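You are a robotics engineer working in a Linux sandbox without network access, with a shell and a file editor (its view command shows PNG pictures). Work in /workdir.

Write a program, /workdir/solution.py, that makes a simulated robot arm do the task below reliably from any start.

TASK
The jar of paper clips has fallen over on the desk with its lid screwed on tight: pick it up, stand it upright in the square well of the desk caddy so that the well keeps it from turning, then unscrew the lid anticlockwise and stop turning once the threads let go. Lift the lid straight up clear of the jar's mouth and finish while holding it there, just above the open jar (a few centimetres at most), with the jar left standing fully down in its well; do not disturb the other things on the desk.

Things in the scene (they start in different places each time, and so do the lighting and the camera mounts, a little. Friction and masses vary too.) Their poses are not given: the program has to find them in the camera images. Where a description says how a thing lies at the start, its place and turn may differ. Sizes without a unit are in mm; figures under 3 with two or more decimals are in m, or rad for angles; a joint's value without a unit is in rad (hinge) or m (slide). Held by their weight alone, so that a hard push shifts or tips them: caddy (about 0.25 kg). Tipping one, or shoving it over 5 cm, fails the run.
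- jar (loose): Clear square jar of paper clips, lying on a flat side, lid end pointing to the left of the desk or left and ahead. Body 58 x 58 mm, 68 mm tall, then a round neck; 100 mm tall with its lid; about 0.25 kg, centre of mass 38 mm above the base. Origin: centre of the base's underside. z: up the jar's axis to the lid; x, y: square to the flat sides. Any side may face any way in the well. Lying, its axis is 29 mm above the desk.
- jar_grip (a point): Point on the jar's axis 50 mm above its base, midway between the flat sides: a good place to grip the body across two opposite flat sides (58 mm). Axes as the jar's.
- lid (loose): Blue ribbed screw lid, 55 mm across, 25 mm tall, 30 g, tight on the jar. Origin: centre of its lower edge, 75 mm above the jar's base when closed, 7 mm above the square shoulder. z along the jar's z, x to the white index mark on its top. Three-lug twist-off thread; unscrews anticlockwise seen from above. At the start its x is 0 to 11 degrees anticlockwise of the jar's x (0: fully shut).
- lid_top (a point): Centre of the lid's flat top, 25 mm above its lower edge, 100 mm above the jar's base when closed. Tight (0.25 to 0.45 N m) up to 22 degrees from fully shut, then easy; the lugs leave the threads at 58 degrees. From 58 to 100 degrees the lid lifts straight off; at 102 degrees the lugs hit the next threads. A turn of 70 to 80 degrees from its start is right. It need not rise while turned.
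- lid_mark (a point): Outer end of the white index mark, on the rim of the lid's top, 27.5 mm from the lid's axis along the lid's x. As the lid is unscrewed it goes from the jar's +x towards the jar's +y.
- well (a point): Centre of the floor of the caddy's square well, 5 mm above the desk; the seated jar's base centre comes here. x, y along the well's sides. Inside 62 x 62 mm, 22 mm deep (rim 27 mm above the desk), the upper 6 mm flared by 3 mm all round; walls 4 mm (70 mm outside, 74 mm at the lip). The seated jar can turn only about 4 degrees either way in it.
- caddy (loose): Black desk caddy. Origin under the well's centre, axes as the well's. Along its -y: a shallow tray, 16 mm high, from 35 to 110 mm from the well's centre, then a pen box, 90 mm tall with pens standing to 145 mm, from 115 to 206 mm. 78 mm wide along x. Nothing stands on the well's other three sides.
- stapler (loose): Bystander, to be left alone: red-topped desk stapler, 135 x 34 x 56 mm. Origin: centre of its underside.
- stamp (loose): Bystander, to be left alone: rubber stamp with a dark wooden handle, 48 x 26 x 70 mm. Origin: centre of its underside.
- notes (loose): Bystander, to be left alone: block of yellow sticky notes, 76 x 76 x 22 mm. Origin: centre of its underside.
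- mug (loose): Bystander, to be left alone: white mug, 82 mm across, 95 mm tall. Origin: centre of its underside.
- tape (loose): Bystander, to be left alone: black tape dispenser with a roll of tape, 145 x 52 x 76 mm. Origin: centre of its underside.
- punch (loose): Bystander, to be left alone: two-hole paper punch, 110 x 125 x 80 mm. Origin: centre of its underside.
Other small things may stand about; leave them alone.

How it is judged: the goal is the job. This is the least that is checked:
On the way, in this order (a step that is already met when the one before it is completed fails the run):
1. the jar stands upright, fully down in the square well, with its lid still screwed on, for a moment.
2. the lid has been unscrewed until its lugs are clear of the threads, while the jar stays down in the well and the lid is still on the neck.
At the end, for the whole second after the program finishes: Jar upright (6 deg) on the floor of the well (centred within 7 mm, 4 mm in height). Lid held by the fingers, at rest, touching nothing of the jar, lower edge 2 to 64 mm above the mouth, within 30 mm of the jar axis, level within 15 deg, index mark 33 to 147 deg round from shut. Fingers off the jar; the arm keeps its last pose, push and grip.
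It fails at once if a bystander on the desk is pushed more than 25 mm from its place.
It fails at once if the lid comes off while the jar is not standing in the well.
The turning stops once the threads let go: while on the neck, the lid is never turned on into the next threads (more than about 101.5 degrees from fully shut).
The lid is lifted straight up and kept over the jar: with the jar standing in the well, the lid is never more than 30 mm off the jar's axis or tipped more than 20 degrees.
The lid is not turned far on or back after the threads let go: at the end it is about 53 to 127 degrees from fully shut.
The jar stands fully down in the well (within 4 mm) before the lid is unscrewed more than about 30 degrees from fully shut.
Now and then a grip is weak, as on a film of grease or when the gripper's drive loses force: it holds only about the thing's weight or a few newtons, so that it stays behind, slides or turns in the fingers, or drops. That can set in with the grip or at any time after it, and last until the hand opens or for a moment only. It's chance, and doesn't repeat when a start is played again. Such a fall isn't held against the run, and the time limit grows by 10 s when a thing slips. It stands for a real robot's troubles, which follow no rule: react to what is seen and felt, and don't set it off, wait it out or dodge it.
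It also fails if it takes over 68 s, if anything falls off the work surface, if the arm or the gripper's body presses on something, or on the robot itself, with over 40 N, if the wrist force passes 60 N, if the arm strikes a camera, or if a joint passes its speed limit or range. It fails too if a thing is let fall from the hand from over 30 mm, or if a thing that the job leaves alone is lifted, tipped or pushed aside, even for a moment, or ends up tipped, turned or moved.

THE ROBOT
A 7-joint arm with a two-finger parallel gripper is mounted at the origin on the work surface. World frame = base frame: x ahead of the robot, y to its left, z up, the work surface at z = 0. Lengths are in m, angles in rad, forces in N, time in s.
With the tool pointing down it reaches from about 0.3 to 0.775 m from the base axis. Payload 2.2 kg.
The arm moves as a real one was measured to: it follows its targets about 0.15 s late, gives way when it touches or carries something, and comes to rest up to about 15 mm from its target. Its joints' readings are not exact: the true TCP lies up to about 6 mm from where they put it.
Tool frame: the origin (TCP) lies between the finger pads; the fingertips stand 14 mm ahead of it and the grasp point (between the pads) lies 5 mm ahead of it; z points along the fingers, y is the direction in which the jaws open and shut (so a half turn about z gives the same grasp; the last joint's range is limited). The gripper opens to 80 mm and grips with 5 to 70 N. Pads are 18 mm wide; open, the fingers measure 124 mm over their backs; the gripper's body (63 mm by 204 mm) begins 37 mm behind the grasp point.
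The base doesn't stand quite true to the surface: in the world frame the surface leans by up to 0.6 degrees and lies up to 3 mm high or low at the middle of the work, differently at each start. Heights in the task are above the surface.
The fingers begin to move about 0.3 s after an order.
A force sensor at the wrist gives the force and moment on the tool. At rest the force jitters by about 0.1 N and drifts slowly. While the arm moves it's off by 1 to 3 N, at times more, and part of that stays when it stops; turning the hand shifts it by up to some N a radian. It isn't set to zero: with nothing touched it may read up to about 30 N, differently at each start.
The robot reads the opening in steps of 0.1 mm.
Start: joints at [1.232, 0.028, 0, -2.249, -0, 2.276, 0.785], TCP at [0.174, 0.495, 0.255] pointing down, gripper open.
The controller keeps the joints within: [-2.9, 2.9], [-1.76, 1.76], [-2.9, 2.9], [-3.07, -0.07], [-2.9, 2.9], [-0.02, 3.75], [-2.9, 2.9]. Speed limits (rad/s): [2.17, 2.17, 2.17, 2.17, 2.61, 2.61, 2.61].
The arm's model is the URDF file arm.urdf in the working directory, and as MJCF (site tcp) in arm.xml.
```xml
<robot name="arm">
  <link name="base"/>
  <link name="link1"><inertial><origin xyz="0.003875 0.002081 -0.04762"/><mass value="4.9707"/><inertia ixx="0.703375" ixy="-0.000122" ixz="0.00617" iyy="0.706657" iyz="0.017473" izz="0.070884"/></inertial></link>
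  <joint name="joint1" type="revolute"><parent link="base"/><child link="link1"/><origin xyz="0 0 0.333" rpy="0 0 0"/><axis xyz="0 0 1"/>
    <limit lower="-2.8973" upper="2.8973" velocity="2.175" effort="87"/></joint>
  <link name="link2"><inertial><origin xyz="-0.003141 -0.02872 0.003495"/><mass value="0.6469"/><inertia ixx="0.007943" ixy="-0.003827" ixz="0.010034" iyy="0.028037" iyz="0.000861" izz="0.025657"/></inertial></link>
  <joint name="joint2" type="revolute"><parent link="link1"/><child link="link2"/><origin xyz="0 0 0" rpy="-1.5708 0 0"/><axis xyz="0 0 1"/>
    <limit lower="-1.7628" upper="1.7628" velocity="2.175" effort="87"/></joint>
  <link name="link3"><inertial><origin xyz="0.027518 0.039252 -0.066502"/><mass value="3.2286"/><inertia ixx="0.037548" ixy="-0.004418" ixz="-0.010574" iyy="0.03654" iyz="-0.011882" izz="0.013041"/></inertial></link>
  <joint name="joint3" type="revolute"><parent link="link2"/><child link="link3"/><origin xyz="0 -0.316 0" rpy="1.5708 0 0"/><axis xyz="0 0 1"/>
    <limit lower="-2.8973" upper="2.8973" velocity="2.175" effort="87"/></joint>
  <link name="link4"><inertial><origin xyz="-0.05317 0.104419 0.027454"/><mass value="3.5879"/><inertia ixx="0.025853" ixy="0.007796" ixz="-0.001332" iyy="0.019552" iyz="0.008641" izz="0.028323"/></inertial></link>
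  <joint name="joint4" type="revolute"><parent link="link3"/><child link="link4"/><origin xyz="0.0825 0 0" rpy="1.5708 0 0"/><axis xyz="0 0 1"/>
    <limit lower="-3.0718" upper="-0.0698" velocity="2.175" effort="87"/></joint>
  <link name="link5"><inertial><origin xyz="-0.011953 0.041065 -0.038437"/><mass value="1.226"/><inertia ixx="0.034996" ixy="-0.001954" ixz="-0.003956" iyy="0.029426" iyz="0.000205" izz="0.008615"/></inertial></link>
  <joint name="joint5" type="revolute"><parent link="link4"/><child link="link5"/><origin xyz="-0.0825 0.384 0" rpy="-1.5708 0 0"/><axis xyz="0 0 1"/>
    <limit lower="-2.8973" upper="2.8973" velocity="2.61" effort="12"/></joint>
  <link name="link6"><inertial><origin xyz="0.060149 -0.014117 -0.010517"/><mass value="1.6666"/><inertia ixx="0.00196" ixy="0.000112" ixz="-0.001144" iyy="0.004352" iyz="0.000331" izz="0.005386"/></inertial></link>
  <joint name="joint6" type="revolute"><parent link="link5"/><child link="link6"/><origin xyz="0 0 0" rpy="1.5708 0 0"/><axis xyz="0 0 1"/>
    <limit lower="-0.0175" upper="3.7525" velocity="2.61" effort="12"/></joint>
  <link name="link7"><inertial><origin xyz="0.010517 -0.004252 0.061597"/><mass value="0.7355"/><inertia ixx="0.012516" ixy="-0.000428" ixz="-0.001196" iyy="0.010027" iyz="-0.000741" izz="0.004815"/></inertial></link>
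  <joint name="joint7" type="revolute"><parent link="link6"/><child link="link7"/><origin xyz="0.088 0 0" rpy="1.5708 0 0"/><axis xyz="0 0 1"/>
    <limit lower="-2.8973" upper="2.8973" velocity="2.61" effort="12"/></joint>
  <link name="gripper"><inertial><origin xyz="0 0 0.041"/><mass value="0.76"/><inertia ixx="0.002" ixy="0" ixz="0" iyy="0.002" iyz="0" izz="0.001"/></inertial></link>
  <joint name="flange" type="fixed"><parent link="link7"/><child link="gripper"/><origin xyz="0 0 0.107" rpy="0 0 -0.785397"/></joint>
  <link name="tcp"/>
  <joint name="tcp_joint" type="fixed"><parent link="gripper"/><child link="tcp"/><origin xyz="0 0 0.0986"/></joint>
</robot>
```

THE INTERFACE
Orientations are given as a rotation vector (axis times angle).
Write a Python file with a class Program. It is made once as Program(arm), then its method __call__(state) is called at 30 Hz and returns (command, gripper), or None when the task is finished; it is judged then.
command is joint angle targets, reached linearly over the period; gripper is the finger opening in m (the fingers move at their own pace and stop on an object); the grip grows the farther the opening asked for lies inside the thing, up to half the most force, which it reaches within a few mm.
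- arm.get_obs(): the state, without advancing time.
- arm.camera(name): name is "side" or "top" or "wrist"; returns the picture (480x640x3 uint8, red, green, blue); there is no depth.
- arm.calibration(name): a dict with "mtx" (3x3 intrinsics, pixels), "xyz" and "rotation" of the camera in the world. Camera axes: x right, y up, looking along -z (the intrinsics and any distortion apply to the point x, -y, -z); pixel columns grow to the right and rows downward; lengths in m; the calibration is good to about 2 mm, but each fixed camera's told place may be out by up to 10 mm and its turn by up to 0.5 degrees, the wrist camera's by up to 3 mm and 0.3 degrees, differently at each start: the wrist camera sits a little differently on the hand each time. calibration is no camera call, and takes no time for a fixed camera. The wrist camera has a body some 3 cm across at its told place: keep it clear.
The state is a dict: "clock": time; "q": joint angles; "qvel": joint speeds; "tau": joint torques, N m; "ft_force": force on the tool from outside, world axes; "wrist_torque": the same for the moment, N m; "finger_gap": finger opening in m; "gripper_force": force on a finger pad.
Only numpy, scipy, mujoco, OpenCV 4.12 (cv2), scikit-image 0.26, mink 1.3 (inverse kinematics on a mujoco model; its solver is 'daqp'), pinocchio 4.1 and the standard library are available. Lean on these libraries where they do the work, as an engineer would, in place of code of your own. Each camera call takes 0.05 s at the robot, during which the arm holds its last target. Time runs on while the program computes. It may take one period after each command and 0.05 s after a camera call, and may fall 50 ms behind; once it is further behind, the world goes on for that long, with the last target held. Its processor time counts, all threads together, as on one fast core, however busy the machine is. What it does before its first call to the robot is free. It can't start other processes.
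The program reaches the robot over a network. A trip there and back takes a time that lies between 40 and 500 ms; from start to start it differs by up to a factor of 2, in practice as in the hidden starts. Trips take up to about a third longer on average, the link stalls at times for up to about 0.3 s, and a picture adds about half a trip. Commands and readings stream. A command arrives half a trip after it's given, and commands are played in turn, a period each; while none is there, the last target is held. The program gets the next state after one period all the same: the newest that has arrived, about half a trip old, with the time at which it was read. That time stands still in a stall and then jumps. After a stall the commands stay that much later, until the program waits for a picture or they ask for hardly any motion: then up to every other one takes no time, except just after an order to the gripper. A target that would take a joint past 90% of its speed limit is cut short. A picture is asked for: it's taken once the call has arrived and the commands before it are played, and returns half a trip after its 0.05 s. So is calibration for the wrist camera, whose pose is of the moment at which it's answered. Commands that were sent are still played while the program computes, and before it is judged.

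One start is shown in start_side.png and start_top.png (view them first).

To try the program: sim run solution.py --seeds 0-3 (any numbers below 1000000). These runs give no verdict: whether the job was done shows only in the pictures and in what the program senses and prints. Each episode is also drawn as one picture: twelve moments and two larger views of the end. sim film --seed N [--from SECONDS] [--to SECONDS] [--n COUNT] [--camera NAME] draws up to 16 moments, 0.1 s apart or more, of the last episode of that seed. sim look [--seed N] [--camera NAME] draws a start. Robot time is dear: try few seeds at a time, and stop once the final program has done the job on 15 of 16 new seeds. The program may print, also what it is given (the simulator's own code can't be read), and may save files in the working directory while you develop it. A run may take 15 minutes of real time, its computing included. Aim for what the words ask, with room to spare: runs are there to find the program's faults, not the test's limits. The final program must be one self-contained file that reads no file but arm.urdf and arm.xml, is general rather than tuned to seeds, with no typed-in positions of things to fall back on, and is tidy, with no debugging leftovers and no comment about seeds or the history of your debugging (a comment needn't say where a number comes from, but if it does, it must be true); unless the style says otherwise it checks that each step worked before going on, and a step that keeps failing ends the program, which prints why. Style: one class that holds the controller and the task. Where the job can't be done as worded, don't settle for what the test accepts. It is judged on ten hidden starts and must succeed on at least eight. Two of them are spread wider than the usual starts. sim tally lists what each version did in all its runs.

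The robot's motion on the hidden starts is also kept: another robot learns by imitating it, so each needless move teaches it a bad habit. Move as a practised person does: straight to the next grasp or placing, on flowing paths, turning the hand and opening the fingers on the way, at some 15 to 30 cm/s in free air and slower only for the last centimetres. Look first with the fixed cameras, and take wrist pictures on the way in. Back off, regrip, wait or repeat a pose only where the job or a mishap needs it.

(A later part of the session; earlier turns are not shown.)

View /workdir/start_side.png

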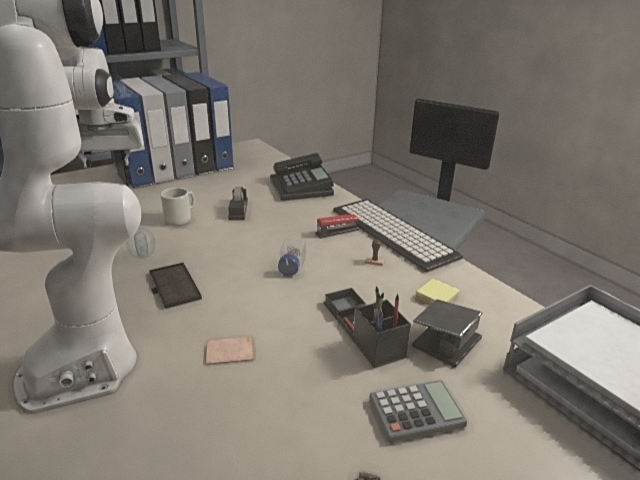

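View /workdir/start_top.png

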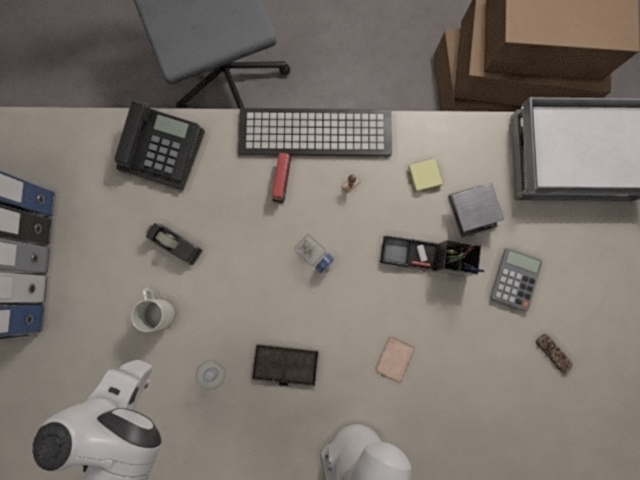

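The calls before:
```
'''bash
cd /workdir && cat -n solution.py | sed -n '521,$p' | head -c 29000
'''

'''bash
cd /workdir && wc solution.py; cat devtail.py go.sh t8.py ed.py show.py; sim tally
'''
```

```text
   521	        times = np.abs(q_to - q_from) / JOINT_SPEED
   522	        return 0.6 * times.max() + 0.15 * times.sum()
   523	
   524	    def strain(self, q):
   525	        """A cost for joints near their limits, and for an arm that is nearly straight."""
   526	        low, high = self.model.jnt_range.T
   527	        margin = np.minimum(q - low, high - q)
   528	        return 3 * np.maximum(0.3 - margin, 0).sum() + 3 * max(q[3] + 0.9, 0)
   529	
   530	    # ---- Kinematics and paths ----
   531	
   532	    def fk(self, q):
   533	        self.config.update(q)
   534	        T = np.eye(4)
   535	        T[:3, :3] = self.data.site("tcp").xmat.reshape(3, 3)
   536	        T[:3, 3] = self.data.site("tcp").xpos + GRASP_AHEAD * T[:3, 2]
   537	        return T
   538	
   539	    def measured(self):
   540	        return self.fk(self.state["q"])
   541	
   542	    def ik(self, hand, seed):
   543	        tcp = hand @ pose(-GRASP_AHEAD * Z)
   544	        self.tool_task.set_target(mink.SE3.from_matrix(tcp))
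   545	        self.config.update(seed)
   546	        for _ in range(25):
   547	            step = mink.solve_ik(self.config, [self.tool_task], 1.0, "daqp", damping=2e-4, limits=self.limits)
   548	            size = np.abs(step).max()
   549	            self.config.integrate_inplace(step * min(1, 0.5 / (size + 1e-9)), 1.0)
   550	            if size < 1e-3:
   551	                break
   552	        return self.config.q
   553	
   554	    def reaches(self, q, hand):
   555	        return np.abs(self.fk(q) - hand).max() < 0.001 and q[5] > 1.05 and q[3] < -0.6
   556	
   557	    def reach(self, hand, q_from, then=None):
   558	        """The easiest joints for this hand pose (from which the pose `then` follows), or None."""
   559	        bearing = np.arctan2(hand[1, 3], hand[0, 3])
   560	        seeds = [q_from]
   561	        for swivel in (0, -0.7, 0.7):
   562	            q7 = wrap(np.pi / 4 + bearing + swivel * 0.5 - np.arctan2(hand[0, 1], -hand[1, 1]))
   563	            ends = [q7] if abs(q7) < 2.2 else [-2.5, 2.5]
   564	            seeds += [np.array([bearing - swivel, 0.6, swivel, -2, 0, 2.5, end]) for end in ends]
   565	        if hand[:2, 2] @ hand[:2, 3] > 0.3 * norm(hand[:2, 3]):     # pointing outwards: the wrist may flip
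   566	            seeds += [np.array([bearing, 0.5, 0, -2.3, q5, 2.6, wrap(seeds[1][6] - q5)]) for q5 in (-2.2, 2.2)]
   567	        options = [self.ik(hand, seed) for seed in seeds]
   568	        for q in sorted(options, key=lambda q: self.effort(q_from, q) + self.strain(q)):
   569	            if self.reaches(q, hand):
   570	                q_then = q if then is None else self.ik(then, q)
   571	                if then is None or (self.reaches(q_then, then) and np.abs(q_then - q).max() < 0.6):
   572	                    return q
   573	        return None
   574	
   575	    def curve(self, hand, start=None, end=None, over=0.0, rise=0.0, count=10):
   576	        """Joint path to a hand pose that sets off `rise` upwards and comes down from `over`."""
   577	        start = self.q if start is None else start
   578	        end = self.ik(hand, start) if end is None else end
   579	        a, d = self.fk(start)[:3, 3], self.fk(end)[:3, 3]
   580	        b = a + rise * Z if rise else (2 * a + d + over * Z) / 3
   581	        c = d + over * Z if over else (b + d) / 2
   582	        wait = 0.12 if rise else 0.0
   583	        path = [start]
   584	        for s in span(0, 1, count)[1:-1]:
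   585	            turned = np.clip((s - wait) / (1 - wait), 0, 1)
   586	            q = start + (end - start) * turned ** 2 * (3 - 2 * turned)
   587	            T = self.fk(q)
   588	            T[:3, 3] = (1 - s) ** 3 * a + 3 * s * (1 - s) * ((1 - s) * b + s * c) + s ** 3 * d
   589	            path.append(self.ik(T, q))
   590	        return path + [end]
   591	
   592	    def transit(self, end, rise=0.0, held=None):
   593	        """The lowest arc to these joints that keeps clear of the things on the desk."""
   594	        if self.fk(self.q)[2, 3] < 0.08:
   595	            rise = max(rise, 0.08)
   596	        need = min(0.03, 0.8 * self.arm_room(self.q, held), 0.8 * self.arm_room(end, held))
   597	        arcs = []
   598	        for extra in (0, 0.04, 0.08, 0.14):
   599	            path = self.curve(None, end=end, rise=rise + extra * (rise > 0), over=extra, count=22)
   600	            arcs.append((min(self.arm_room(q, held) for q in path[1:-1]), path))
   601	            if arcs[-1][0] > need:
   602	                break
   603	        return max(arcs, key=lambda arc: arc[0])[1]
   604	
   605	    def slowing(self, path, last):
   606	        """Speeds along a path that is slow over its last stretch."""
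   607	        places = np.array([self.fk(q)[:3, 3] for q in path])
   608	        left = norm((places[1:] + places[:-1]) / 2 - places[-1], axis=1)
   609	        return np.interp(left, [last, last + 0.01, last + 0.08], [SLOW, NEAR, FAST])
   610	
   611	    # ---- Control ----
   612	
   613	    def servo(self, q):
   614	        """The servo's stiffness and damping at q, and the torque that bears the hand's load."""
   615	        self.config.update(q)
   616	        flange, tool = np.zeros((6, 7)), np.zeros((3, 7))
   617	        mujoco.mj_jacBody(self.model, self.data, flange[:3], flange[3:], self.model.body("gripper").id)
   618	        mujoco.mj_jacSite(self.model, self.data, tool, None, self.model.site("tcp").id)
   619	        return (JOINT_K + flange.T @ FLANGE_K @ flange, JOINT_D + flange.T @ FLANGE_D @ flange,
   620	                tool[2] * (SAG_LOAD + self.load))
   621	
   622	    def command(self, q):
   623	        """The target that makes the soft servo follow q despite friction, inertia and load."""
   624	        speed = (q - self.q) / DT
   625	        self.drag = np.clip(self.drag + np.clip((q - self.q) / 0.002, -0.4, 0.4), -1, 1)
   626	        self.load += np.clip(self.wanted_load - self.load, -1, 1)
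   627	        stiffness, damping, weight = self.servo(q)
   628	        inertia = self.config.get_inertia_matrix() @ (speed - self.speed) / DT
   629	        torque = FRICTION * self.drag + weight + 0.8 * (damping @ speed + inertia)
   630	        self.q, self.speed = q, speed
   631	        low, high = self.model.jnt_range.T
   632	        return np.clip(q + np.linalg.solve(stiffness, torque), low + 0.01, high - 0.01)
   633	
   634	    def resync(self):
   635	        """Plan on from where the resting arm really is, without changing its target."""
   636	        q = np.array(self.state["q"])
   637	        pull = self.servo(q)[0] @ (self.q - q)
   638	        self.drag = np.clip(self.drag + pull / FRICTION, -1, 1)
   639	        self.q, self.speed = q, np.zeros(7)
   640	
   641	    def follow(self, path, speeds, stop_if=None, grip_at_end=False, pace=1.0):
   642	        """Move smoothly along a joint path. Returns False if stop_if cut it short."""
   643	        path = np.array(path)
   644	        places = np.array([self.fk(q)[:3, 3] for q in path])
   645	        steps = np.maximum(norm(np.diff(places, axis=0), axis=1) / speeds,
   646	                           (np.abs(np.diff(path, axis=0)) / (pace * JOINT_SPEED)).max(1))
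   647	        knots = np.r_[0, np.cumsum(steps + 1e-6)]
   648	        window = np.hanning(17 if knots[-1] > 1 else 13)[1:-1]
   649	        times = np.arange(2 - len(window), knots[-1] / DT + len(window)) * DT
   650	        track = np.stack([np.convolve(np.interp(times, knots, joint), window / window.sum(), "valid")
   651	                          for joint in path.T], 1)
   652	        for i, q in enumerate(track):
   653	            if stop_if and stop_if():
   654	                for share in span(0.85, 0, 7) if np.abs(self.speed).max() > 0.3 else [0]:
   655	                    yield self.q + self.speed * share
   656	                return False
   657	            if grip_at_end and len(track) - i < 9:
   658	                self.opening = SHUT
   659	            yield q
   660	        return True
   661	
   662	    def wait(self, seconds, until=lambda: False):
   663	        for _ in range(round(seconds / DT)):
   664	            if until():
   665	                return True
   666	            yield self.q
   667	        return False
   668	
   669	    def settle(self):
   670	        yield from self.wait(0.2)
   671	        yield from self.wait(1.0, lambda: np.abs(self.state["qvel"]).max() < 0.015)
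   672	
   673	    def look(self):
   674	        """A wrist picture, once the arm has caught up with its target."""
   675	        yield from self.wait(0.13)
   676	        view = self.picture("wrist")
   677	        self.resync()
   678	        return view
   679	
   680	    def hand_empty(self):
   681	        return self.state["finger_gap"] < 0.044
   682	
   683	    def await_grip(self):
   684	        def gripping():
   685	            return self.state["finger_gap"] < 0.062 and self.state["gripper_force"] > 15
   686	
   687	        yield from self.wait(1.5, lambda: gripping() or self.hand_empty())
   688	        return gripping() and not self.hand_empty()
   689	
   690	    def release(self):
   691	        self.opening, self.wanted_load = OPEN, 0.0
   692	        yield from self.wait(2.0 if self.hand_empty() else 0.45, lambda: self.state["finger_gap"] > 0.065)
   693	
   694	    # ---- Cameras ----
   695	
   696	    def calibration(self, name):
   697	        told = self.arm.calibration(name)
   698	        matrix = np.array(told["mtx"])
   699	        return SimpleNamespace(focal=matrix.diagonal()[:2], centre=matrix[:2, 2],
   700	                               pose=pose(told["xyz"], told["rotation"]))
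   701	
   702	    def picture(self, name):
   703	        """A camera's view, with its picture as log brightness and log blue-to-red ratio."""
   704	        image = self.arm.camera(name)
   705	        self.state = self.arm.get_obs()
   706	        if name == "wrist":
   707	            view = SimpleNamespace(focal=self.mount.focal, centre=self.mount.centre,
   708	                                   pose=self.measured() @ self.mount.pose)
   709	        else:
   710	            view = self.calibration(name)
   711	        view.image = image
   712	        red, green, blue = cv2.split(cv2.log(image.astype(np.float32) + 15))
   713	        view.tones = cv2.GaussianBlur(cv2.merge([(red + green + blue) / 3, blue - red]), (0, 0), 1.1)
   714	        view.bright = np.percentile(view.tones[::8, ::8, 0], 80)
   715	        return view
   716	
   717	    # ---- The top camera ----
   718	
   719	    def survey(self):
   720	        view = self.picture("top")
   721	        grey = cv2.GaussianBlur(view.image.astype(np.float32).mean(2), (0, 0), 0.8)
   722	        view.light = grey / cv2.blur(cv2.morphologyEx(grey, cv2.MORPH_CLOSE, np.ones((45, 45))), (21, 21))
   723	        view.blue = view.tones[..., 1] - np.median(view.tones[120:400, 120:520, 1])
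   724	        if self.caddy is None:
   725	            self.caddy = self.find_caddy(view)
   726	        jar = self.find_jar(view)
   727	        if self.obstacles is None:
   728	            self.obstacles = self.find_obstacles(view, jar)
   729	        return jar
   730	
   731	    @staticmethod
   732	    def turned(points, yaws):
   733	        """Copies of the points turned about z by each of the yaws."""
   734	        flat = (points[:, 0] + 1j * points[:, 1]) * np.exp(1j * yaws)[:, None]
   735	        return np.stack([flat.real, flat.imag, np.broadcast_to(points[:, 2], flat.shape)], -1)
   736	
   737	    def find_caddy(self, view):
   738	        """Search for dark walls with desk around them and the well's lighter floor within."""
   739	        dark = np.clip((0.75 - view.light) / 0.3, 0, 1)
   740	        rim = np.r_[grid([-0.033, 0.033], span(-0.03, 0.03, 4), [0.025]),
   741	                    grid(span(-0.02, 0.02, 3), [-0.033, 0.033], [0.025])]
   742	        walls = np.r_[grid([-0.034, 0.034], span(-0.11, -0.045, 3), [0.016]),
   743	                      grid([-0.032, 0.032], span(-0.2, -0.122, 4), [0.09])]
   744	        desk = np.r_[grid([-0.05, 0.05], span(-0.11, 0.035, 5), [0.01]),
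   745	                     grid(span(-0.035, 0.035, 5), [0.049], [0.01]),
   746	                     grid([-0.052, 0.052], [-0.2, -0.14], [0.05])]
   747	        box = grid([-0.02, 0, 0.02], [-0.185, -0.16, -0.135], [0.07])
   748	        floor = grid([-0.015, 0.015], [-0.015, 0.015], [WELL_FLOOR])
   749	
   750	        def score(guesses):
   751	            def at(image, points):
   752	                world = (guesses * [1, 1, 0])[:, None] + self.turned(points, guesses[:, 2])
   753	                return sample(image, project(view, world))
   754	
   755	            on_floor = at(view.light, floor)
   756	            lighter = sum(np.clip(on_floor.mean(1) - at(view.light, part).mean(1), -0.2, 0.15)
   757	                          for part in (rim, box))
   758	            return (at(dark, rim).mean(1) + at(dark, walls).mean(1) - 1.5 * at(dark, desk).mean(1)
   759	                    + 2 * lighter - 3 * on_floor.std(1))
   760	
   761	        blobs = cv2.morphologyEx((view.light < 0.75).astype(np.uint8), cv2.MORPH_CLOSE, np.ones((19, 19)))
   762	        places = grid(np.arange(0.25, 0.8, 0.007), np.arange(-0.5, 0.5, 0.007), [0.02])
   763	        places = places[sample(cv2.erode(blobs, np.ones((17, 17))), project(view, places)) > 0]
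   764	        if len(places):
   765	            yaws = rad(np.arange(0, 360, 8))
   766	            guesses = np.c_[np.repeat(places[:, :2], len(yaws), 0), np.tile(yaws, len(places))]
   767	            guesses = guesses[score(guesses).argmax()] + grid(*span(-1, 1, 9) * np.c_[[0.006, 0.006, 0.08]])
   768	            scores = score(guesses)
   769	            if scores.max() > 1.3:
   770	                x, y, yaw = guesses[scores.argmax()]
   771	                return pose([x, y, 0], Z * yaw)
   772	        raise Failure("the caddy cannot be seen")
   773	
   774	    def find_jar(self, view):
   775	        """Find the blue lid, and the side of it on which the cool, speckled body lies."""
   776	        mask = cv2.morphologyEx((view.blue > 0.18).astype(np.uint8), cv2.MORPH_CLOSE, np.ones((3, 3)))
   777	        count, labels, stats, centres = cv2.connectedComponentsWithStats(mask)
   778	        speckle = np.abs(cv2.GaussianBlur(view.light, (0, 0), 2) / view.light - 1)
   779	        speckle, cool = np.minimum(speckle / 0.045, 1), np.clip(view.blue / 0.08, 0, 1)
   780	        yaws = rad(np.arange(0, 360, 3))
   781	        found = []
   782	        for i in range(1, count):
   783	            centre, top = (unproject(view, centres[i], z) for z in (JAR_HALF, LID_MID + LID_H / 2))
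   784	            across, along, _ = apply(inv(self.caddy), top)
   785	            among_pens = abs(across) < 0.06 and -0.26 < along < -0.1
   786	            area = stats[i, cv2.CC_STAT_AREA]
   787	            if among_pens or not (40 < area < 700 and 0.22 < norm(centre[:2]) < 0.85):
   788	                continue
   789	
   790	            def mean(image, xs, ys):
   791	                return sample(image, project(view, centre + self.turned(grid(xs, ys, [0]), yaws))).mean(1)
   792	
   793	            lid = (labels == i) * np.clip(view.blue / 0.3, 0, 1)
   794	            body = span(-0.083, -0.025, 9)
   795	            scores = (2 * mean(lid, span(-0.011, 0.011, 5), span(-0.026, 0.026, 11))
   796	                      + mean(cool, body, span(-0.025, 0.025, 9))
   797	                      - 0.5 * mean(cool, body, [-0.045, -0.038, 0.038, 0.045])
   798	                      + mean(speckle, span(-0.078, -0.04, 9), span(-0.018, 0.018, 9)))
   799	            disc = np.pi * (LID_R * view.focal[0] / (view.pose[2, 3] - top[2])) ** 2
   800	            standing = area > 0.82 * disc
   801	            found.append((scores.max(), pose(top - LID_H / 2 * Z) if standing
   802	                          else lying(centre, yaws[scores.argmax()])))
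   803	        if not found:
   804	            raise Failure("the jar cannot be seen")
   805	        return max(found, key=lambda item: item[0])[1]
   806	
   807	    @staticmethod
   808	    def tint(view, channel):
   809	        """A colour's log ratio to red, less that of the desk nearby."""
   810	        logs = cv2.log(view.image.astype(np.float32) + 15)
   811	        ratio = cv2.GaussianBlur(logs[..., channel] - logs[..., 0], (0, 0), 1.1)
   812	        ratio -= np.median(ratio[120:400, 120:520])
   813	        small = cv2.resize(np.clip(128 + 800 * ratio, 0, 255).astype(np.uint8), (160, 120))
   814	        return ratio - (cv2.resize(cv2.medianBlur(small, 35), ratio.shape[::-1]) - 128.0) / 800
   815	
   816	    def find_mug(self, view, tint):
   817	        """Points that fill the mug: the best plain ring of its rim's size, and the handle beside it."""
   818	        tone = cv2.GaussianBlur(np.log(view.image.astype(np.float32).mean(2) + 15), (0, 0), 0.7)
   819	        detail = np.abs(tone - cv2.GaussianBlur(tone, (0, 0), 2.5))
   820	        radius = MUG_R * view.focal[0] / (view.pose[2, 3] - MUG_H)
   821	        bearings = rad(np.arange(0, 360, 12))
   822	        votes = -0.5 * cv2.blur(detail, (17, 17))
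   823	        for spoke in np.c_[np.sin(bearings), np.cos(bearings)]:
   824	            within, rim, without = (np.roll(tone, np.round((radius + r) * spoke).astype(int), (0, 1))
   825	                                    for r in (-3.3, -0.8, 1.7))
   826	            votes += (np.clip(rim - within, -0.1, 0.1) + np.clip(rim - without, -0.03, 0.06)) / len(bearings)
   827	        pixels = np.argwhere(votes > 0.005)[:, ::-1]
   828	        tops = unproject(view, pixels, MUG_H)
   829	        near = (tops[:, 0] > 0.22) & (norm(tops[:, :2], axis=1) < 0.95)
   830	        if not near.any():
   831	            return np.empty((0, 3))
   832	        base = tops[near][votes[pixels[near, 1], pixels[near, 0]].argmax()] * [1, 1, 0]
   833	        body = base + self.turned(grid([0.02, MUG_R], [0], span(0, MUG_H, 13)), bearings).reshape(-1, 3)
   834	        signs = cv2.fillConvexPoly(detail + tint, hull_of(view, body).round().astype(int), 0)
   835	        handles = base + self.turned(grid(span(0.05, 0.064, 4), [0], [0.075]), bearings)
   836	        side = bearings[sample(signs, project(view, handles)).mean(1).argmax()]
   837	        handle = grid(span(MUG_R, 0.07, 5), [-0.008, 0.008], span(0.015, 0.085, 9))
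   838	        return np.r_[body, apply(pose(base, Z * side), handle)]
   839	
   840	    def find_obstacles(self, view, jar):
   841	        """Points that fill whatever is not bare desk, up to the tallest thing of its look."""
   842	        def patches(mask, least):
   843	            count, labels, stats, _ = cv2.connectedComponentsWithStats(mask.astype(np.uint8))
   844	            return [labels == i for i in range(1, count) if stats[i, cv2.CC_STAT_AREA] > least]
   845	
   846	        def grown(mask, size):
   847	            return cv2.dilate(mask.astype(np.uint8), cv2.getStructuringElement(cv2.MORPH_ELLIPSE, (size, size))) > 0
   848	
   849	        def add_top(mask, height):
   850	            """Fill in what lies under a level top."""
   851	            top = unproject(view, np.argwhere(mask)[::2, ::-1], height)
   852	            points.extend(top - drop * Z for drop in np.arange(0, height, 0.008))
   853	
   854	        green, blue = self.tint(view, 1), self.tint(view, 2)
   855	        unknown = np.ones(green.shape, np.uint8)
   856	        known = [apply(jar, np.r_[BODY, LID * [1, 1, 1.8]] * [1.4, 1.4, 1.12])]
   857	        known += [apply(self.caddy, part * [1.35, 1.12, 1] + 0.008 * Y) for part in (CADDY[0], CADDY[-1])]
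   858	        points = [self.find_mug(view, np.minimum(np.abs(blue), 0.05))]
   859	        for part in known + points:
   860	            if len(part):
   861	                cv2.fillConvexPoly(unknown, hull_of(view, part).round().astype(int), 0)
   862	        unknown = ~grown(unknown == 0, 3)
   863	
   864	        # The stapler's red top and the yellow notes.
   865	        for colour, height in ((green < -0.11, 0.056), ((blue < -0.08) & (green > 0), 0.023)):
   866	            for patch in patches(colour & unknown, 330):
   867	                add_top(patch, height)
   868	                unknown &= ~grown(patch, 11)
   869	        # Dark things, told from shadows by their tint or their depth of black.
   870	        tinted = np.hypot(green, blue) > 0.026
   871	        tall = np.zeros(green.shape, np.float32)
   872	        for patch in patches((view.light < 0.58) & unknown, 250):
   873	            pixels = cv2.findNonZero(patch.astype(np.uint8))
   874	            if np.mean((tinted | (view.light < 0.42))[patch]) < 0.3:
   875	                continue
   876	            width, length = np.sort(cv2.minAreaRect(pixels)[1]) * view.pose[2, 3] / view.focal[0]
   877	            is_tape = width < 0.08 and 0.125 < length < 0.185
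   878	            patch = ndimage.binary_fill_holes(patch)
   879	            if is_tape:
   880	                patch = cv2.fillConvexPoly(patch.astype(np.uint8), cv2.convexHull(pixels), 1) > 0
   881	            tall[patch] = 0.08
   882	            if is_tape:
   883	                yellow = cv2.blur(np.where(patch, green - blue + 0.3 * view.light, 0), (7, 7))
   884	                tall[patch & ~grown(yellow == yellow.max(), 33)] = 0.05
   885	            unknown &= ~grown(patch, 7) | (blue < -0.06)
   886	        columns = grid(np.arange(0.1, 0.95, 0.004), np.arange(-0.6, 0.65, 0.004), [0.0])
   887	        for z in np.arange(0.008, 0.081, 0.008):
   888	            columns = columns[sample(tall, project(view, columns + z * Z)) > 0.02]
   889	            points.append(columns[sample(tall, project(view, columns + z * Z)) > z - 0.003] + z * Z)
   890	        # The rest, unless it is soft-edged glare: pale things, and the stamp's wood.
   891	        edges = cv2.morphologyEx(view.tones[..., 0], cv2.MORPH_GRADIENT, np.ones((3, 3)))
   892	        for patch in patches(tinted & unknown, 40):
   893	            patch = ndimage.binary_fill_holes(patch)
   894	            if np.mean(edges[patch] > 0.06) < 0.15:
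   895	                continue
   896	            if np.median(blue[patch]) > 0:
   897	                add_top(patch, MUG_H if patch.sum() > 150 else 0.03)
   898	            else:
   899	                knob = patch & (view.light < view.light[patch].min() + 0.17)
   900	                add_top(grown(knob, 3), 0.07)
   901	                add_top(patch, 0.025)
   902	        for ys, top in (((-0.11, 0.039), WELL_RIM), ((-0.206, -0.115), 0.09), ((-0.21, -0.125), 0.145)):
   903	            points.append(apply(self.caddy, grid(span(-0.039, 0.039, 11), span(*ys, 18), span(0, top, 12))))
   904	        points = np.concatenate(points)
   905	        return cKDTree(points[norm(points[:, :2], axis=1) < 0.95], balanced_tree=False)
   906	
   907	    # ---- The wrist camera ----
   908	
   909	    @staticmethod
   910	    def outline(view, parts, T, hidden):
   911	        """Points on the parts' silhouette: their places, outward normals in the picture, and part."""
   912	        hulls, rims = [], []
   913	        for part in parts:
   914	            world = apply(T, part)
   915	            pixels = project(view, world)
   916	            order = cv2.convexHull(pixels.astype(np.float32), returnPoints=False)[:, 0]
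   917	            hulls.append(pixels[order])
   918	            order = np.r_[order, order[0]]
   919	            edge = np.diff(pixels[order], axis=0)
   920	            length = norm(edge, axis=1) + 1e-9
   921	            run = np.r_[0, np.cumsum(length)]
   922	            at = np.arange(4, min(run[-1], 4000), 9)
   923	            k = np.searchsorted(run, at) - 1
   924	            depth = (view.pose[:3, 3] - world[order]) @ view.pose[:3, 2]
   925	            share = (at - run[k]) / length[k]
   926	            share = (share * depth[k] / (share * depth[k] + (1 - share) * depth[k + 1]))[:, None]
   927	            rims.append((world[order[k]] * (1 - share) + world[order[k + 1]] * share,
   928	                         np.c_[edge[k, 1], -edge[k, 0]] / length[k, None]))
   929	        kept = []
   930	        for i, (points, normals) in enumerate(rims):
   931	            pixels = project(view, points)
   932	            keep = (pixels > 3).all(1) & (pixels < np.array(view.image.shape[1::-1]) - 4).all(1)
   933	            if parts[i] is not LID:
   934	                for j, hull in enumerate(hulls):
   935	                    if j != i:
   936	                        keep &= ~inside(hull, pixels, 3 if parts[j] is LID else -1)
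   937	            for hull in hidden:
   938	                keep &= ~inside(hull, pixels, 2)
   939	            kept.append((points[keep], normals[keep], np.full(keep.sum(), i)))
   940	        return [np.concatenate(column) for column in zip(*kept)]
   941	
   942	    @staticmethod
   943	    def find_edges(view, pixels, normals, width, kinds):
   944	        """Along each outward normal, the offset and strength (0 to 1) of the likeliest edge.
   945	
   946	        Kind 0 is clear plastic, which dims what is behind it only a little and is never black;
   947	        1 is the dark blue lid, with nothing blue beyond it; 2 is the black caddy.
   948	        """
   949	        offsets = np.arange(-width - 4, width + 5)
   950	        lines = pixels[:, None] + offsets[:, None] * normals[:, None]
   951	        along = normals[:, None, ::-1] * [-2.5, 2.5]
   952	        profile = sum(cv2.remap(view.tones, (lines + k * along).astype(np.float32), None, cv2.INTER_LINEAR,
   953	                                borderMode=cv2.BORDER_REPLICATE) for k in (-1, 0, 1)) / 3
   954	        lighter, bluer = np.moveaxis(profile[:, 4:-2] - profile[:, 2:-4], 2, 0) / 2
   955	        within, beyond = profile[:, :-6], profile[:, 6:]
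   956	        clear = (np.interp(beyond[..., 0] - within[..., 0], [0.25, 0.42], [1, 0.04])
   957	                 * np.interp(within[..., 0] - view.bright, [-0.95, -0.65], [0.1, 1])
   958	                 * np.interp(beyond[..., 1] - within[..., 1], [-0.03, 0.01], [1, 0.4]))
   959	        likely = np.choose(kinds[:, None], [clear, np.interp(beyond[..., 1], [0.05, 0.2], [1, 0]), 1])
   960	        response = np.choose(kinds[:, None], [np.hypot(lighter, 3 * np.minimum(bluer, 0)) / 0.01,
   961	                                              np.maximum(lighter - 3 * bluer, 0) / 0.08,
   962	                                              np.maximum(lighter, 0) / 0.04])
   963	        before, here, after = response[:, :-2], response[:, 1:-1], response[:, 2:]
   964	        strength = ((here >= before) & (here > after)) * likely[:, 1:-1] * here ** 2 / (1 + here ** 2)
   965	        offsets = offsets[4:-4]
   966	        best = np.arange(len(pixels)), (strength * np.exp(-0.5 * (offsets / width) ** 2)).argmax(1)
   967	        fine = (before - after)[best] / (2 * (before - 2 * here + after)[best] - 1e-9)
   968	        return offsets[best[1]] + np.clip(fine, -0.5, 0.5), strength[best]
   969	
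   970	    def fit(self, view, parts, guess, spread, widths, hidden=(), start=None):
   971	        """Fit the parts' outline to the picture's edges. Returns the pose and how well it fits.
   972	
   973	        spread is how far the guess may be out: three shifts and three turns, in its own frame.
   974	        """
   975	        T = guess if start is None else start
   976	        kinds = np.array([0 if part is BODY else 1 if part is LID else 2 for part in parts])
   977	        prior = np.asarray(spread) ** -2.0
   978	        for width in widths:
   979	            points, normals, part = self.outline(view, parts, T, hidden)
   980	            if len(points) < 25:
   981	                return T, 0.0
   982	            pixels = project(view, points)
   983	            offsets, strength = self.find_edges(view, pixels, normals, width, kinds[part])
   984	            pull = ((project(view, points + 1e-5 * T.T[:3, None, :3]) - pixels) * normals).sum(2).T / 1e-5
   985	            slope = np.c_[pull, np.cross(apply(inv(T), points), pull)]
   986	            moved = inv(guess) @ T
   987	            moved = np.r_[moved[:3, 3], cv2.Rodrigues(moved[:3, :3])[0][:, 0]]
   988	            step = np.zeros(6)
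   989	            for sharpness in (2, 3, 4, 5):
   990	                weight = strength / (1 + ((slope @ step - offsets) * sharpness / width) ** 2) / (width - 1.5) ** 2
   991	                step = np.linalg.solve(slope.T * weight @ slope + np.diag(prior),
   992	                                       slope.T @ (weight * offsets) - prior * moved)
   993	            T = T @ pose(step[:3], step[3:])
   994	        return T, np.mean(strength * np.exp(-0.5 * ((slope @ step - offsets) / 1.3) ** 2))
   995	
   996	    def best_fit(self, view, parts, guesses, spread, hidden=(), widest=30):
   997	        rough = [(guess, *self.fit(view, parts, guess, sprea
```

```text
 1094  6682 55034 solution.py


import pickle as _pk, inspect as _in, time as _tm
_Base = Program
class Program(_Base):
    def __init__(s, arm):
        s.LOG=[]; s.PICS=[]; s.FITS=[]; super().__init__(arm); np.set_printoptions(precision=1,suppress=True,linewidth=170)
    def where(s):
        g=s.script; n=[]
        while g is not None and hasattr(g,'gi_code'): n.append(g.gi_code.co_name); g=g.gi_yieldfrom
        return '.'.join(n[-2:]) 
    def __call__(s, st):
        try: r=super().__call__(st)
        except Exception:
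            import traceback; print(traceback.format_exc()); r=None
        if r is None:
            id='%d'%int(abs(s.LOG[0]['ft_force'][0])*1000) if s.LOG else 'x'
            _pk.dump((s.LOG,s.PICS,s.FITS),open(f'd/run_{id}.pkl','wb')); print('id',id)
        else: s.LOG.append(dict(st,ref=s.q.copy(),cmd=r[0],op=r[1],tag=s.where()))
        return r
    def picture(s,name):
        v=super().picture(name); s.PICS.append(dict(image=v.image,pose=v.pose,focal=v.focal,centre=v.centre,name=name,st=s.state,ref=s.q))
        if name=='wrist': print('%.1f pic%d err'%(s.state['clock'],len(s.PICS)-1),1e3*(s.measured()-s.fk(s.q))[:3,3],'v %.3f'%np.abs(s.state['qvel']).max())
        return v
    def best_fit(s,view,parts,guesses,spread,hidden=(),widest=30):
        T,q=super().best_fit(view,parts,guesses,spread,hidden,widest); s.FITS.append(dict(pic=len(s.PICS)-1,caddy=parts is CADDY,T=T,q=q,guesses=guesses,hidden=hidden,n=len(parts),lid=parts[0] is LID,spread=spread,widest=widest))
        h=inv(s.measured())@T
        print('    ','caddy' if parts is CADDY else 'jar  ' if len(parts)==2 else 'lid  ' if parts[0] is LID else 'body ','q %.2f'%q,1e3*T[:3,3],'tilt %.1f yaw %.1f'%(np.degrees(tilt_of(T)),np.degrees(yaw_of(T))),'' if parts is CADDY else f'inhand {1e3*h[:3,3]} lean {np.degrees(np.arcsin(-h[2,2])):.1f} skew {np.degrees(h[1,2]):.1f}')
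        return T,q
    def find_mark(s,view,lid):
        m=super().find_mark(view,lid); print('     mark',None if m is None else round(np.degrees(wrap(m-yaw_of(s.caddy))),1)); return m
    def plan_grasp(s,jar):
        p=super().plan_grasp(jar); print('plan',1e3*jar[:3,3],'lean %.0f roll %.0f'%(np.degrees(np.arcsin(-p.grip[2,2])),np.degrees(np.arcsin(p.grip[0,1]))),'room %.0f'%(1e3*min(1,s.arm_room(p.q_grasp))),'SHIFT' if p.rest is not None else ''); return p
    def await_grip(s):
        r=yield from super().await_grip(); print('%.1f grip'%s.state['clock'],r,'%.1f mm %.0f N'%(1e3*s.state['finger_gap'],s.state['gripper_force']),'err',1e3*(s.measured()-s.fk(s.q))[:3,3]); return r
cat solution.py devtail.py > dev.py; sim run dev.py --seeds $1
from show import *
import time
np.set_printoptions(precision=1,suppress=True,linewidth=170)
rng=np.random.default_rng(0); P=Program(None); ims=[]; Q=[]
bf=P.best_fit
def spy(*a,**k):
    r=bf(*a,**k); Q.append(r[1]); return r
P.best_fit=spy
for id in sys.argv[1:]:
    L,V,F=load(id)
    seen=set()
    for f in F:
        v=V[f['pic']]
        if f['caddy'] or f['n']!=2 or v.st['finger_gap']>.06 or f['pic'] in seen or len(seen)>1: continue
        seen.add(f['pic']); P.state=v.st; H=P.fk(v.st['q'])
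        Q.clear(); T=P.locate_held(v,f['T']); T=P.locate_held(v,T); q=Q[-1]; E=[]; t=time.time(); W=[]
        for k in range(12):
            g=T@pose(rng.uniform(-.003,.003,3),rad([rng.uniform(-4,4),rng.uniform(-14,5),rng.uniform(-15,15)])); Q.clear(); r=P.locate_held(v,g)
            E.append(99 if r is None else 1e3*norm(apply(r,BODY[:16])-apply(T,BODY[:16]),axis=1).max())
            if E[-1]>3: W.append(round(max(Q),2))
        h=inv(H)@T
        print(id,f['pic'],'q %.2f'%q,1e3*h[:3,3],'lean %.1f skew %.1f roll %.1f'%tuple(np.degrees([np.arcsin(-h[2,2]),h[1,2],np.arctan2(h[1,0],-h[1,1])])),np.sort(E)[[2,5,8,9,10,11]],W,round((time.time()-t)/12,2))
        im=v.image[...,::-1].copy(); draw(im,v,[BODY,LID],T); cv2.putText(im,id,(3,20),0,.7,(0,0,255),2); ims.append(im)
mont(ims,3 if len(ims)<10 else 4,'m.png',1 if len(ims)<10 else .75)
import re
def sub(a,b,f='solution.py'):
    s=open(f).read(); assert s.count(a)==1,(s.count(a),a); open(f,'w').write(s.replace(a,b))
def meth(name,new,f='solution.py'):
    s=open(f).read(); m=re.search(r'(    @staticmethod\n)?    def %s\(.*?\n(?=\n    (def |@|# ----)|\Z)'%name,s,re.S); assert m,name
    open(f,'w').write(s[:m.start()]+new.strip('\n')+'\n'+s[m.end():])
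import pickle,sys
from solution import *
from mont import mont
from plot import plot
def load(id):
    L,P,F=pickle.load(open(f'd/run_{id}.pkl','rb')); V=[SimpleNamespace(**p) for p in P]
    for v in V:
        r,g,b=cv2.split(cv2.log(v.image.astype(np.float32)+15)); v.tones=cv2.GaussianBlur(cv2.merge([(r+g+b)/3,b-r]),(0,0),1.1); v.bright=np.percentile(v.tones[::8,::8,0],80)
    return L,V,F
def draw(im,v,parts,T,hidden=()):
    pts,n,_=Program.outline(v,parts,T,hidden)
    for p in project(v,pts): cv2.circle(im,tuple((p*16).astype(int)),22,(255,255,0) if parts is CADDY else (0,255,0),-1,cv2.LINE_AA,4)
if __name__=='__main__':
  ims=[]
  for id in sys.argv[1:]:
    L,V,F=load(id)
    for i,v in enumerate(V):
        if v.name!='wrist': continue
        im=v.image[...,::-1].copy(); cv2.putText(im,f'{id}:{i}',(3,20),0,.7,(0,0,255),2)
        for f in F:
            if f['pic']==i: draw(im,v,CADDY if f['caddy'] else [LID] if f['lid'] else [BODY] if f['n']==1 else [BODY,LID],f['T'],f['hidden'])
        ims.append(im)
  mont(ims,3 if len(ims)<=9 else 5,'m.png',1 if len(ims)<=9 else .62)
  g=lambda k:np.array([l[k] for l in L]); P=Program(None); t=g('clock'); p=np.array([P.fk(q)[:3,3] for q in g('q')]); r=np.array([P.fk(q)[:3,3] for q in g('ref')])
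  vel=[]
  for q,v in zip(g('q'),g('qvel')): vel.append(norm(P.fk(q+v*1e-3)[:3,3]-P.fk(q)[:3,3])*1e3)
  plot(t,[('speed',vel),('z, ref',1e3*np.c_[p[:,2],r[:,2]]),('qvel',g('qvel')),('F',g('ft_force')-g('ft_force')[0]),('Mz',g('wrist_torque')[:,2]-g('wrist_torque')[0,2]),('gap/force',np.c_[g('finger_gap')*1e3,g('gripper_force')])],'m2.png',[l['tag'].split('.')[0][:9] for l in L],H=190)
version 1, probe.py: 2 runs, on seeds 0-1; peak wrist force 0 N, highest fall 0 mm, largest shift of a thing to be left alone 0 mm
version 2, e1.py: 2 runs, on seeds 2,16; peak wrist force 28 N, highest fall 2 mm, largest shift of a thing to be left alone 0 mm
version 3, e2.py: 1 runs, on seeds 2; peak wrist force 2 N, highest fall 0 mm, largest shift of a thing to be left alone 0 mm
version 4, dev.py: 1 runs, on seeds 3; peak wrist force 10 N, highest fall 0 mm, largest shift of a thing to be left alone 0 mm
version 5, dev.py: 2 runs, on seeds 10-11; peak wrist force 9 N, highest fall 1 mm, largest shift of a thing to be left alone 0 mm
version 6, dev.py: 1 runs, on seeds 11; peak wrist force 5 N, highest fall 0 mm, largest shift of a thing to be left alone 0 mm
version 7, dev.py: 1 runs, on seeds 5; peak wrist force 5 N, highest fall 0 mm, largest shift of a thing to be left alone 0 mm
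version 8, dev.py: 4 runs, on seeds 0-1,15,70; peak wrist force 21 N, highest fall 2 mm, largest shift of a thing to be left alone 0 mm
The program as it stands hasn't run.
```

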